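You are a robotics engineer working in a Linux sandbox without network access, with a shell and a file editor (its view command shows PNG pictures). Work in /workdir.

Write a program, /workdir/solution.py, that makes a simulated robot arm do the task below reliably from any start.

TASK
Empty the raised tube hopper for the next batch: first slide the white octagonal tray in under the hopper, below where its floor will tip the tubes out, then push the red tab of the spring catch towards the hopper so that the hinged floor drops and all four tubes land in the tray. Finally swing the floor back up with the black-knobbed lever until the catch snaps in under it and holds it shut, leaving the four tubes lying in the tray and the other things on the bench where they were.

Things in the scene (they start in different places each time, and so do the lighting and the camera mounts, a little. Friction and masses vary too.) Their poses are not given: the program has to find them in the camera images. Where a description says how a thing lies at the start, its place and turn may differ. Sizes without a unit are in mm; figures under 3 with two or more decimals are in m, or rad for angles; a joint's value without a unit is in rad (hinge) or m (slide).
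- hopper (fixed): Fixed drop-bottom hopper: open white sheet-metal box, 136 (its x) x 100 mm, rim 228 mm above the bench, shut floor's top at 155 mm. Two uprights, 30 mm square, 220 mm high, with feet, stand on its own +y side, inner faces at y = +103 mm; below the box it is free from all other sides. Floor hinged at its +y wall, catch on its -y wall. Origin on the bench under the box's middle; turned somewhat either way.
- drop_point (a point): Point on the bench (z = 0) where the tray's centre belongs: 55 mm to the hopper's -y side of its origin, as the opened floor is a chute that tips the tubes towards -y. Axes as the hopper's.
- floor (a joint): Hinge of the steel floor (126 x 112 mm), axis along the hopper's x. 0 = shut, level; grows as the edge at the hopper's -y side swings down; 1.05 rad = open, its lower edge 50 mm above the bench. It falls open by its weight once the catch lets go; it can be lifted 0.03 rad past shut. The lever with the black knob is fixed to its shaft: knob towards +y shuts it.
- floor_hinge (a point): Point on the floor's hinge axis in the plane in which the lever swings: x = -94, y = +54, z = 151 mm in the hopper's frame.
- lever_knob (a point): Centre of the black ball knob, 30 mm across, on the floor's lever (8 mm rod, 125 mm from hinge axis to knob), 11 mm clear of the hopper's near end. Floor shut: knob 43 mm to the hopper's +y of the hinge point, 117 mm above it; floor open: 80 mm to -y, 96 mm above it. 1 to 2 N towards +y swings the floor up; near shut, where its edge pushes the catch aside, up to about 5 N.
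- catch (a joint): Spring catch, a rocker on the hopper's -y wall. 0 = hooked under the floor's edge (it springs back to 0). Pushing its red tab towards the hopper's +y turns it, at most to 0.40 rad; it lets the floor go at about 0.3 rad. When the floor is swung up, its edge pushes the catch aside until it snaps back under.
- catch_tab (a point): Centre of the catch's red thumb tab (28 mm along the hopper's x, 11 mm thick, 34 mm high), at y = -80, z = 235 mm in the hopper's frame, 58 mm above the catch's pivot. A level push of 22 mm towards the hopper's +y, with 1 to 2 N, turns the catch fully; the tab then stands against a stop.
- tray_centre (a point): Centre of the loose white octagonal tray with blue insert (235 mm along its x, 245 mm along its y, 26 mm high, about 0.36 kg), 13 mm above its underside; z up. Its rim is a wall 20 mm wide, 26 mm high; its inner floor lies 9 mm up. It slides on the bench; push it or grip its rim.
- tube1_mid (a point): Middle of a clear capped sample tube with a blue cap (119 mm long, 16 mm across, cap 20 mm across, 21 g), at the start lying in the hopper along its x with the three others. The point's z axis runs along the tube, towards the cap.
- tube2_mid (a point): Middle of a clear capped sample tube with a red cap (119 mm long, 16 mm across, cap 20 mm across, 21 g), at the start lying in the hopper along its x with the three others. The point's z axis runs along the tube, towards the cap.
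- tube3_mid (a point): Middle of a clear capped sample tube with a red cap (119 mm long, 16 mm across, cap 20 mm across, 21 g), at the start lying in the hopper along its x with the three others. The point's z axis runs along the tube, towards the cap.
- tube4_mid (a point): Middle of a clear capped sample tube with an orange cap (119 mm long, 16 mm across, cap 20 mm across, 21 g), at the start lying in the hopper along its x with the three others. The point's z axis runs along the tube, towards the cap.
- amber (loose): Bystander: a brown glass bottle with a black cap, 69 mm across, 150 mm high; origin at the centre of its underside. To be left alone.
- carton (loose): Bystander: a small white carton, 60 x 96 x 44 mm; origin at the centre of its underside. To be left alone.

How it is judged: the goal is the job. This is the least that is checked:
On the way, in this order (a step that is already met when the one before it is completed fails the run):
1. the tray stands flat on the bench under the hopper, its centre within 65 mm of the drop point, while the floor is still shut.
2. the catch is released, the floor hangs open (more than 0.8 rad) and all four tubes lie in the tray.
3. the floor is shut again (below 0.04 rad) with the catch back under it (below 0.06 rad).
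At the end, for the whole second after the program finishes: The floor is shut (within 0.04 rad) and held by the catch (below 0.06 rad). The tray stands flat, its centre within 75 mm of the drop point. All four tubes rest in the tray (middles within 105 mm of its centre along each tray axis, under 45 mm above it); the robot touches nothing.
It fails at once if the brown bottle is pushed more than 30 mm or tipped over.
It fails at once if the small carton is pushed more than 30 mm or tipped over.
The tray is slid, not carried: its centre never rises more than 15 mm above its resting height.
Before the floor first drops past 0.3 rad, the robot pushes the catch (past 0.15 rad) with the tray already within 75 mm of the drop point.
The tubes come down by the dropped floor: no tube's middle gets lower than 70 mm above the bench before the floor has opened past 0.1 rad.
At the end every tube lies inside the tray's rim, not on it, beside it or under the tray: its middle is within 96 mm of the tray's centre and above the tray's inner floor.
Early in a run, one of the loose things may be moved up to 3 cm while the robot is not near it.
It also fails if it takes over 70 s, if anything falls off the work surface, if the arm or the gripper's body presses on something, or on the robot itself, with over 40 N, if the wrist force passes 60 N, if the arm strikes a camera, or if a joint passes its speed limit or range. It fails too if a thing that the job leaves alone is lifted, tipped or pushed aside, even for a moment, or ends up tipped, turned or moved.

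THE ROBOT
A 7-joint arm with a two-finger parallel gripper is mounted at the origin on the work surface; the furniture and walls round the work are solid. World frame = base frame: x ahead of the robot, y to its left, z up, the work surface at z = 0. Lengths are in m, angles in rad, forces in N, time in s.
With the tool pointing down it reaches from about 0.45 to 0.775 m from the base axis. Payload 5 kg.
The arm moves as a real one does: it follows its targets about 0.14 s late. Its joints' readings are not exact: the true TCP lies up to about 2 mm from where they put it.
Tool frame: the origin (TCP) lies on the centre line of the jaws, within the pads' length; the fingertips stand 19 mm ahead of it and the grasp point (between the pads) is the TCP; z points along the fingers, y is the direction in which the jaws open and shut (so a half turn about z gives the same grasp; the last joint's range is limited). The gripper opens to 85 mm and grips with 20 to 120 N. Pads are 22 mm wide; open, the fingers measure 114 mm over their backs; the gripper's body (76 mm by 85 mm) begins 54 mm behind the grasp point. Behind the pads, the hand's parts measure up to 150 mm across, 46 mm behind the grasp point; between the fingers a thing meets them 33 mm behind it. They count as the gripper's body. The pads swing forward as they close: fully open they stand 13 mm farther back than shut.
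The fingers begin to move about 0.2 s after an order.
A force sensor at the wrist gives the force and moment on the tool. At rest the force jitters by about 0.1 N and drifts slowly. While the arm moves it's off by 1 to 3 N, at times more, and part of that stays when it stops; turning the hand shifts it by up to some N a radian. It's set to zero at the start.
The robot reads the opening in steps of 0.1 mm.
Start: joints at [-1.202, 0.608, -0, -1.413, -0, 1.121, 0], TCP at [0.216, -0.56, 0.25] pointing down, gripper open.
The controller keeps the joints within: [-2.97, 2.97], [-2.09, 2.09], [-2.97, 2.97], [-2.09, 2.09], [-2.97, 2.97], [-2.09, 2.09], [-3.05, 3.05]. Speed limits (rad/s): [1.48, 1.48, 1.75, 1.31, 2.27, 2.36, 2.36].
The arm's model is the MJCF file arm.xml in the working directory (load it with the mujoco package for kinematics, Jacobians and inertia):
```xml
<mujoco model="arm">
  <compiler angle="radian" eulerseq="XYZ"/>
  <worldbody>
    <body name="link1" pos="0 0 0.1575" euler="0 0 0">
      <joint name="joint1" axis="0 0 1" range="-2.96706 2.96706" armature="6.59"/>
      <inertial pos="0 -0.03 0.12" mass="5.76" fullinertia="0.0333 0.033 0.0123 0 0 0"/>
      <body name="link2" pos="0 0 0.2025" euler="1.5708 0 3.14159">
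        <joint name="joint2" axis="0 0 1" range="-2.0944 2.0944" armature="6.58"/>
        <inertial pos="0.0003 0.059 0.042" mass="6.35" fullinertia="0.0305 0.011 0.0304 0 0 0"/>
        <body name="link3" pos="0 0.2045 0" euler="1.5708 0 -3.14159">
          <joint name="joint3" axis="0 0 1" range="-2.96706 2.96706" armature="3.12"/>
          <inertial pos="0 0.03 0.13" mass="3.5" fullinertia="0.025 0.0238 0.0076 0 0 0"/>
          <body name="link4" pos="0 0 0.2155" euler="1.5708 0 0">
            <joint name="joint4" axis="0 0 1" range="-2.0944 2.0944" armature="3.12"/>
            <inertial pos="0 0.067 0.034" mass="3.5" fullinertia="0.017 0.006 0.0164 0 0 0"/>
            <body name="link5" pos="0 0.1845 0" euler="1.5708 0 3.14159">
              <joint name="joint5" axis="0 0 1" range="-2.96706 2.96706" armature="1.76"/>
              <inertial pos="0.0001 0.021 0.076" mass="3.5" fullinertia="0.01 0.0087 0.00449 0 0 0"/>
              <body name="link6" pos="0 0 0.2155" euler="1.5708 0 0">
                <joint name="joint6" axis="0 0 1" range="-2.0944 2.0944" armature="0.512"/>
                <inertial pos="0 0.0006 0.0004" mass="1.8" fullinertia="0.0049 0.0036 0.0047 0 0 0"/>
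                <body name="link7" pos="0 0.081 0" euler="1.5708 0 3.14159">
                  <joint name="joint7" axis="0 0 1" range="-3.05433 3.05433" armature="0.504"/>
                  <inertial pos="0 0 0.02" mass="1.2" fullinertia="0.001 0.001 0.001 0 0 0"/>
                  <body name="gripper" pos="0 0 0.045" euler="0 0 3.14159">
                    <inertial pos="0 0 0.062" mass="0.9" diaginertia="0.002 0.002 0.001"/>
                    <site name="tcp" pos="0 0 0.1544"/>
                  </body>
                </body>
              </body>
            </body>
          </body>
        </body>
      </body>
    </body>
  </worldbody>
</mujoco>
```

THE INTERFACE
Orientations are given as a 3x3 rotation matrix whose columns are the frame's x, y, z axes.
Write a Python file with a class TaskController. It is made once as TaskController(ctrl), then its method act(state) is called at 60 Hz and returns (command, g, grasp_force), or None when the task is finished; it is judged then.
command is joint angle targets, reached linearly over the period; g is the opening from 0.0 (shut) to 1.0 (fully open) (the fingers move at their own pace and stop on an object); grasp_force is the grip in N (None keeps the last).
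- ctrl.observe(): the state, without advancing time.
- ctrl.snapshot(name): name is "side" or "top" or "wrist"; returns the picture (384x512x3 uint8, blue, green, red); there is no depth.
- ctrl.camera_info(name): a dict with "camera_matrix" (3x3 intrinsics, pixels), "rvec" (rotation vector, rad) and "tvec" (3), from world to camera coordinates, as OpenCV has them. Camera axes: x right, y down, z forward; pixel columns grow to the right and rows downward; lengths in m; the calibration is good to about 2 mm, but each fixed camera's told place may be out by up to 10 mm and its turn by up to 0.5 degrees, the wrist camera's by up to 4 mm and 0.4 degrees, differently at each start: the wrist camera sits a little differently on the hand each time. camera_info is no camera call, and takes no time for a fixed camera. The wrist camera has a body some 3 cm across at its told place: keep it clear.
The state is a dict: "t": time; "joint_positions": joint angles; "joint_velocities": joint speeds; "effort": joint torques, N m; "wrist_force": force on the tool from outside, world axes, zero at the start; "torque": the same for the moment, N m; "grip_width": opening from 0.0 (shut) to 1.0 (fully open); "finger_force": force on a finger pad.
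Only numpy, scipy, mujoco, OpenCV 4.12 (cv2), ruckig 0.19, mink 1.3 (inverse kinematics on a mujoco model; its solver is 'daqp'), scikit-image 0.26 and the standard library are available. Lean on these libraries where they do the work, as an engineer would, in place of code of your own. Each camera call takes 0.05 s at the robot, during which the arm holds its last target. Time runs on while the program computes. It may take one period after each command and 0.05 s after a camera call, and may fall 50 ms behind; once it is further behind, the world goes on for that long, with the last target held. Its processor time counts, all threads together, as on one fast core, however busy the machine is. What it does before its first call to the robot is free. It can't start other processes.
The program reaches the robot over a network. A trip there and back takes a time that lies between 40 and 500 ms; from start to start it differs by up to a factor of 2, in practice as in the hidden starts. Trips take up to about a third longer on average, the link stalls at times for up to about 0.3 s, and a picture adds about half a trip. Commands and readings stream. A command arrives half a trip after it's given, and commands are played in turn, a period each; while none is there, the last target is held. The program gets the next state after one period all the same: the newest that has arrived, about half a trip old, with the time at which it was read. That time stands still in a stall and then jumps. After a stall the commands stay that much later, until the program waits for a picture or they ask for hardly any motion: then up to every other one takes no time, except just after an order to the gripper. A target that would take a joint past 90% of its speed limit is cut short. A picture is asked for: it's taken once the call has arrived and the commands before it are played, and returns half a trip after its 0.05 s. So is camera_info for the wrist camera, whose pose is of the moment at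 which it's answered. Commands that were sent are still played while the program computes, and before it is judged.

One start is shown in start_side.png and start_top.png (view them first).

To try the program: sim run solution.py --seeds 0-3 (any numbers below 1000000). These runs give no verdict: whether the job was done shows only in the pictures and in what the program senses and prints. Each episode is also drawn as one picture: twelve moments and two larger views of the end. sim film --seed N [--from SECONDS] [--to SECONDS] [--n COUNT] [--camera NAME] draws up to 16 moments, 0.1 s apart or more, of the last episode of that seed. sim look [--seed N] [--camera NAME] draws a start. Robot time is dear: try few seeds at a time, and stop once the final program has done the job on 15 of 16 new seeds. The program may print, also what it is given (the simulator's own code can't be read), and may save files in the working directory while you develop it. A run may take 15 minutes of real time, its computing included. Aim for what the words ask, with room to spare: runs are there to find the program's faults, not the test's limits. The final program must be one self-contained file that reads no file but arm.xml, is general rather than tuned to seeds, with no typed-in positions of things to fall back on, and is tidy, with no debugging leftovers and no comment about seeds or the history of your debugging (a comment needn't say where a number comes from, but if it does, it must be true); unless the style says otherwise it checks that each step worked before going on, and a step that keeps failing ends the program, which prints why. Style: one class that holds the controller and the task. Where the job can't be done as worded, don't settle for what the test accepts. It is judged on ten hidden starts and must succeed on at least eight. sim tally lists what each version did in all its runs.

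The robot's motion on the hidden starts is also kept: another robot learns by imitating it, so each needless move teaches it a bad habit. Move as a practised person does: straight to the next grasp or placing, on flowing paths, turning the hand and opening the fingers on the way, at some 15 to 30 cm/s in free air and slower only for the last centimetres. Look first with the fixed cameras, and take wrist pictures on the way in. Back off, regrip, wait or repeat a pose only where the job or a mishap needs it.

View /workdir/start_side.png

View /workdir/start_top.png

```bash
cd /workdir; ls -la; sim --help; nproc; python -V
```

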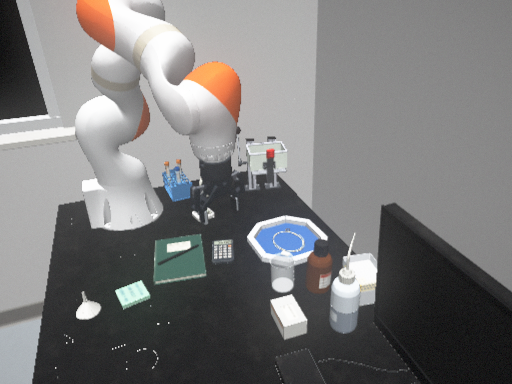

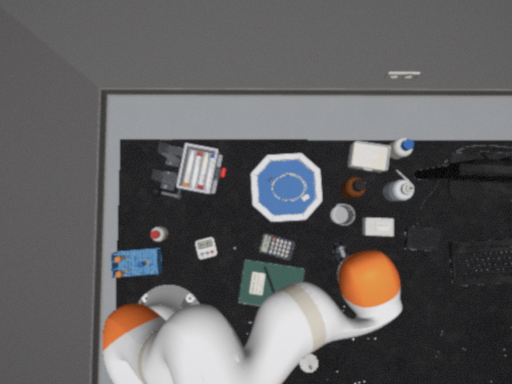

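```text
total 596
drwxr-xr-x  3 agent agent   4096 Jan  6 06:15 .
drwxr-xr-x 23 root  root    4096 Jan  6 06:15 ..
-rw-r--r--  1 agent agent   2247 Jan  1  1970 arm.xml
drwxr-xr-x  2 agent agent   4096 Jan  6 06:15 pics
-rw-r--r--  1 agent agent 296774 Jan  1  1970 start_side.png
-rw-r--r--  1 agent agent 293976 Jan  1  1970 start_top.png
usage: sim [-h] {run,look,film,tally} ...

positional arguments:
  {run,look,film,tally}

options:
  -h, --help            show this help message and exit
4
Python 3.13.15
```

```bash
cd /workdir; for c in run look film tally; do sim $c --help; done; ls pics; for s in 0 1 2 3 4 5; do sim look --seed $s; done; ls pics
```

```text
usage: sim run [-h] [--seeds SEEDS] [--film] program

positional arguments:
  program

options:
  -h, --help     show this help message and exit
  --seeds SEEDS
  --film
usage: sim look [-h] [--seed SEED] [--camera CAMERA]

options:
  -h, --help       show this help message and exit
  --seed SEED
  --camera CAMERA
usage: sim film [-h] [--seed SEED] [--from START] [--to STOP] [--n N]
                [--camera CAMERA]

options:
  -h, --help       show this help message and exit
  --seed SEED
  --from START
  --to STOP
  --n N
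  --camera CAMERA
usage: sim tally [-h] [program]

positional arguments:
  program

options:
  -h, --help  show this help message and exit
picture: /workdir/pics/look_1.png
picture: /workdir/pics/look_2.png
picture: /workdir/pics/look_3.png
picture: /workdir/pics/look_4.png
picture: /workdir/pics/look_5.png
picture: /workdir/pics/look_6.png
look_1.png
look_2.png
look_3.png
look_4.png
look_5.png
look_6.png
```

View /workdir/pics/look_1.png

```bash
cd /workdir; python -c "
import cv2
for i in range(1,7): print(cv2.imread(f'pics/look_{i}.png').shape)"
```

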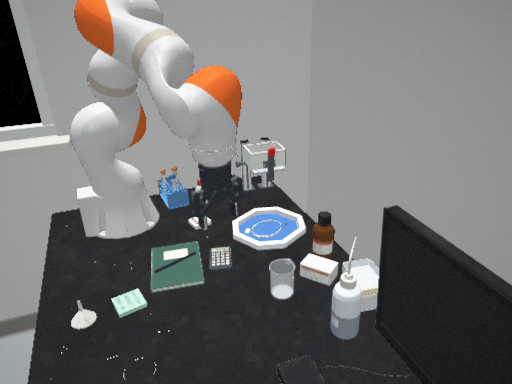

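```text
(384, 512, 3)
(384, 512, 3)
(384, 512, 3)
(384, 512, 3)
(384, 512, 3)
(384, 512, 3)
```

```bash
cd /workdir; mkdir -p dev data; cat > dev/probe.py <<'E'
import numpy as np, cv2, pickle, time, os, glob
class TaskController:
    def __init__(s, ctrl):
        s.c=ctrl
    def act(s, st):
        d={'st':st}
        print(st)
        for n in ('top','side','wrist'):
            t0=s.c.observe()['t']
            d[n]=s.c.snapshot(n); t1=s.c.observe()['t']; d[n+'_info']=s.c.camera_info(n)
            print(n,t0,t1,s.c.observe()['t'],d[n+'_info'])
        k=len(glob.glob('/workdir/data/p*.pkl'))
        pickle.dump(d,open(f'/workdir/data/p{k}_{os.getpid()}.pkl','wb'))
        return None
E
sim run dev/probe.py --seeds 0-3; ls data pics; for s in 4 5 6 7 8 9 10 11 12 13 14 15; do sim look --seed $s --camera top; done
```

```text
seed 0: ran (1.92 s)
  peaks (forces smoothed over 0.04 s; joint_speed as a share of its limit): {'wrist_N': 0.03, 'joint_speed': 0.0}
  printed:
    {'t': 0.0, 'joint_positions': array([-1.20200650e+00,  6.07796553e-01,  1.25526599e-05, -1.41319715e+00,
           -5.10067706e-09,  1.12058270e+00,  1.22085513e-05]), 'joint_velocities': array([-0.00246454, -0.00126645, -0.00195908,  0.00016816,  0.00121364,
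            0.00450522,  0.00051275]), 'effort': array([-4.31611871e-02, -5.81658496e+01, -4.41797855e-01,  2.38664468e+01,
           -6.42043445e-01,  3.24169931e-03,  4.17040437e-02]), 'wrist_force': array([0., 0., 0.]), 'torque': array([-0.00408922, -0.00264506, -0.00615084]), 'finger_force': 0.0, 'grip_width': 0.9995901639344263}
    top 0.0 0.1417 0.1417 {'camera_matrix': array([[413.98367075,   0.        , 257.27142019],
           [  0.        , 413.98367075, 184.62065642],
           [  0.        ,   0.        ,   1.        ]]), 'rvec': array([ 2.17902371, -2.17926696,  0.09301497]), 'tvec': array([-0.29497337,  0.48477032,  1.44635309])}
    side 0.1417 0.3083 0.3083 {'camera_matrix': array([[402.78344681,   0.        , 270.68404704],
           [  0.        , 402.78344681, 190.94250977],
           [  0.        ,   0.        ,   1.        ]]), 'rvec': array([ 1.98736387, -0.4168845 ,  0.22700059]), 'tvec': array([-0.53633   ,  0.11196539,  1.4988359 ])}
    wrist 0.3083 0.4917 0.5833 {'camera_matrix': array([[295.99773326,   0.        , 259.31685618],
           [  0.        , 295.99773326, 192.84016984],
           [  0.        ,   0.        ,   1.        ]]), 'rvec': array([-0.55968506,  2.99373014,  0.4834112 ]), 'tvec': array([-0.00093737,  0.52947298,  0.56946612])}
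seed 1: ran (1.93 s)
  peaks (forces smoothed over 0.04 s; joint_speed as a share of its limit): {'wrist_N': 0.03, 'joint_speed': 0.0}
  printed:
    {'t': 0.0, 'joint_positions': array([-1.20199862e+00,  6.07803773e-01,  1.56593715e-06, -1.41320499e+00,
            2.22036825e-06,  1.12060354e+00, -3.36310612e-06]), 'joint_velocities': array([-0.00211018, -0.00036649,  0.00266431,  0.00226457,  0.00151783,
            0.00266579,  0.00120701]), 'effort': array([-3.70810151e-02, -5.81206073e+01, -4.20048254e-01,  2.39203027e+01,
           -6.01742219e-01,  2.06178946e-02,  4.09956717e-02]), 'wrist_force': array([0., 0., 0.]), 'torque': array([ 0.00606971, -0.01388721,  0.00410867]), 'finger_force': 0.0, 'grip_width': 0.9995901639344263}
    top 0.0 0.1333 0.1333 {'camera_matrix': array([[413.98367075,   0.        , 257.27142019],
           [  0.        , 413.98367075, 184.62065642],
           [  0.        ,   0.        ,   1.        ]]), 'rvec': array([ 2.17170048, -2.2134923 ,  0.06918721]), 'tvec': array([-0.29942948,  0.44965464,  1.44955269])}
    side 0.1333 0.3167 0.3167 {'camera_matrix': array([[402.78344681,   0.        , 270.68404704],
           [  0.        , 402.78344681, 190.94250977],
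           [  0.        ,   0.        ,   1.        ]]), 'rvec': array([ 2.02685361, -0.40278174,  0.22747014]), 'tvec': array([-0.54504132,  0.0751232 ,  1.50578771])}
    wrist 0.3167 0.5 0.5917 {'camera_matrix': array([[295.99773326,   0.        , 259.31685618],
           [  0.        , 295.99773326, 192.84016984],
           [  0.        ,   0.        ,   1.        ]]), 'rvec': array([-0.55968506,  2.99373014,  0.4834112 ]), 'tvec': array([-0.00093781,  0.52947302,  0.56946574])}
seed 2: ran (2.07 s)
  peaks (forces smoothed over 0.04 s; joint_speed as a share of its limit): {'wrist_N': 0.03, 'joint_speed': 0.0}
  printed:
    {'t': 0.0, 'joint_positions': array([-1.20198802e+00,  6.07804043e-01,  6.63281797e-06, -1.41319789e+00,
           -6.35082511e-06,  1.12060986e+00,  1.88718197e-06]), 'joint_velocities': array([ 0.0014694 ,  0.00060039,  0.00150012, -0.00159851,  0.00121868,
            0.0014293 ,  0.00045793]), 'effort': array([-4.39773747e-02, -5.81621346e+01, -4.87666380e-01,  2.38659533e+01,
           -6.29648847e-01,  6.31222670e-03, -7.23260713e-03]), 'wrist_force': array([0., 0., 0.]), 'torque': array([ 0.00152863,  0.00797499, -0.00434348]), 'finger_force': 0.0, 'grip_width': 0.9995901639344263}
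    top 0.0 0.1667 0.1667 {'camera_matrix': array([[413.98367075,   0.        , 257.27142019],
           [  0.        , 413.98367075, 184.62065642],
           [  0.        ,   0.        ,   1.        ]]), 'rvec': array([ 2.14335564, -2.20923535,  0.0848505 ]), 'tvec': array([-0.29153133,  0.47938825,  1.4752258 ])}
    side 0.1667 0.3833 0.3833 {'camera_matrix': array([[402.78344681,   0.        , 270.68404704],
           [  0.        , 402.78344681, 190.94250977],
           [  0.        ,   0.        ,   1.        ]]), 'rvec': array([ 1.98480781, -0.39515827,  0.22832567]), 'tvec': array([-0.54541913,  0.13662742,  1.50172483])}
    wrist 0.3833 0.6 0.7167 {'camera_matrix': array([[295.99773326,   0.        , 259.31685618],
           [  0.        , 295.99773326, 192.84016984],
           [  0.        ,   0.        ,   1.        ]]), 'rvec': array([-0.55968509,  2.99373003,  0.48341135]), 'tvec': array([-0.00093387,  0.52947466,  0.56946356])}
seed 3: ran (1.84 s)
  peaks (forces smoothed over 0.04 s; joint_speed as a share of its limit): {'wrist_N': 0.03, 'joint_speed': 0.0}
  printed:
    {'t': 0.0, 'joint_positions': array([-1.20199566e+00,  6.07802625e-01, -1.23579020e-06, -1.41319878e+00,
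            1.28234668e-05,  1.12059939e+00,  4.37137382e-06]), 'joint_velocities': array([ 2.04462039e-04,  1.07865797e-03, -4.30357279e-04, -1.03428904e-03,
            4.46310903e-05, -6.48122490e-04,  1.41911087e-04]), 'effort': array([ 1.95530597e-03, -5.81428146e+01, -4.64045897e-01,  2.38246357e+01,
           -6.30825063e-01,  3.25719663e-02,  5.04379236e-02]), 'wrist_force': array([0., 0., 0.]), 'torque': array([-0.00403965, -0.00561585, -0.00858761]), 'finger_force': 0.0, 'grip_width': 0.9995901639344263}
    top 0.0 0.125 0.125 {'camera_matrix': array([[413.98367075,   0.        , 257.27142019],
           [  0.        , 413.98367075, 184.62065642],
           [  0.        ,   0.        ,   1.        ]]), 'rvec': array([ 2.17321885, -2.2002988 ,  0.07282705]), 'tvec': array([-0.30561081,  0.46516383,  1.4744655 ])}
    side 0.125 0.2833 0.2833 {'camera_matrix': array([[402.78344681,   0.        , 270.68404704],
           [  0.        , 402.78344681, 190.94250977],
           [  0.        ,   0.        ,   1.        ]]), 'rvec': array([ 2.01565573, -0.36846761,  0.26735352]), 'tvec': array([-0.55158926,  0.07374619,  1.50287399])}
    wrist 0.2833 0.4417 0.5083 {'camera_matrix': array([[295.99773326,   0.        , 259.31685618],
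           [  0.        , 295.99773326, 192.84016984],
           [  0.        ,   0.        ,   1.        ]]), 'rvec': array([-0.55968485,  2.99373011,  0.48341133]), 'tvec': array([-0.00093606,  0.52947313,  0.56946625])}
4 run
data:
p0_1014.pkl
p1_1015.pkl
p2_1018.pkl
p3_1016.pkl

pics:
look_1.png
look_2.png
look_3.png
look_4.png
look_5.png
look_6.png
picture: /workdir/pics/look_7.png
picture: /workdir/pics/look_8.png
picture: /workdir/pics/look_9.png
picture: /workdir/pics/look_10.png
picture: /workdir/pics/look_11.png
picture: /workdir/pics/look_12.png
picture: /workdir/pics/look_13.png
picture: /workdir/pics/look_14.png
picture: /workdir/pics/look_15.png
picture: /workdir/pics/look_16.png
picture: /workdir/pics/look_17.png
picture: /workdir/pics/look_18.png
```

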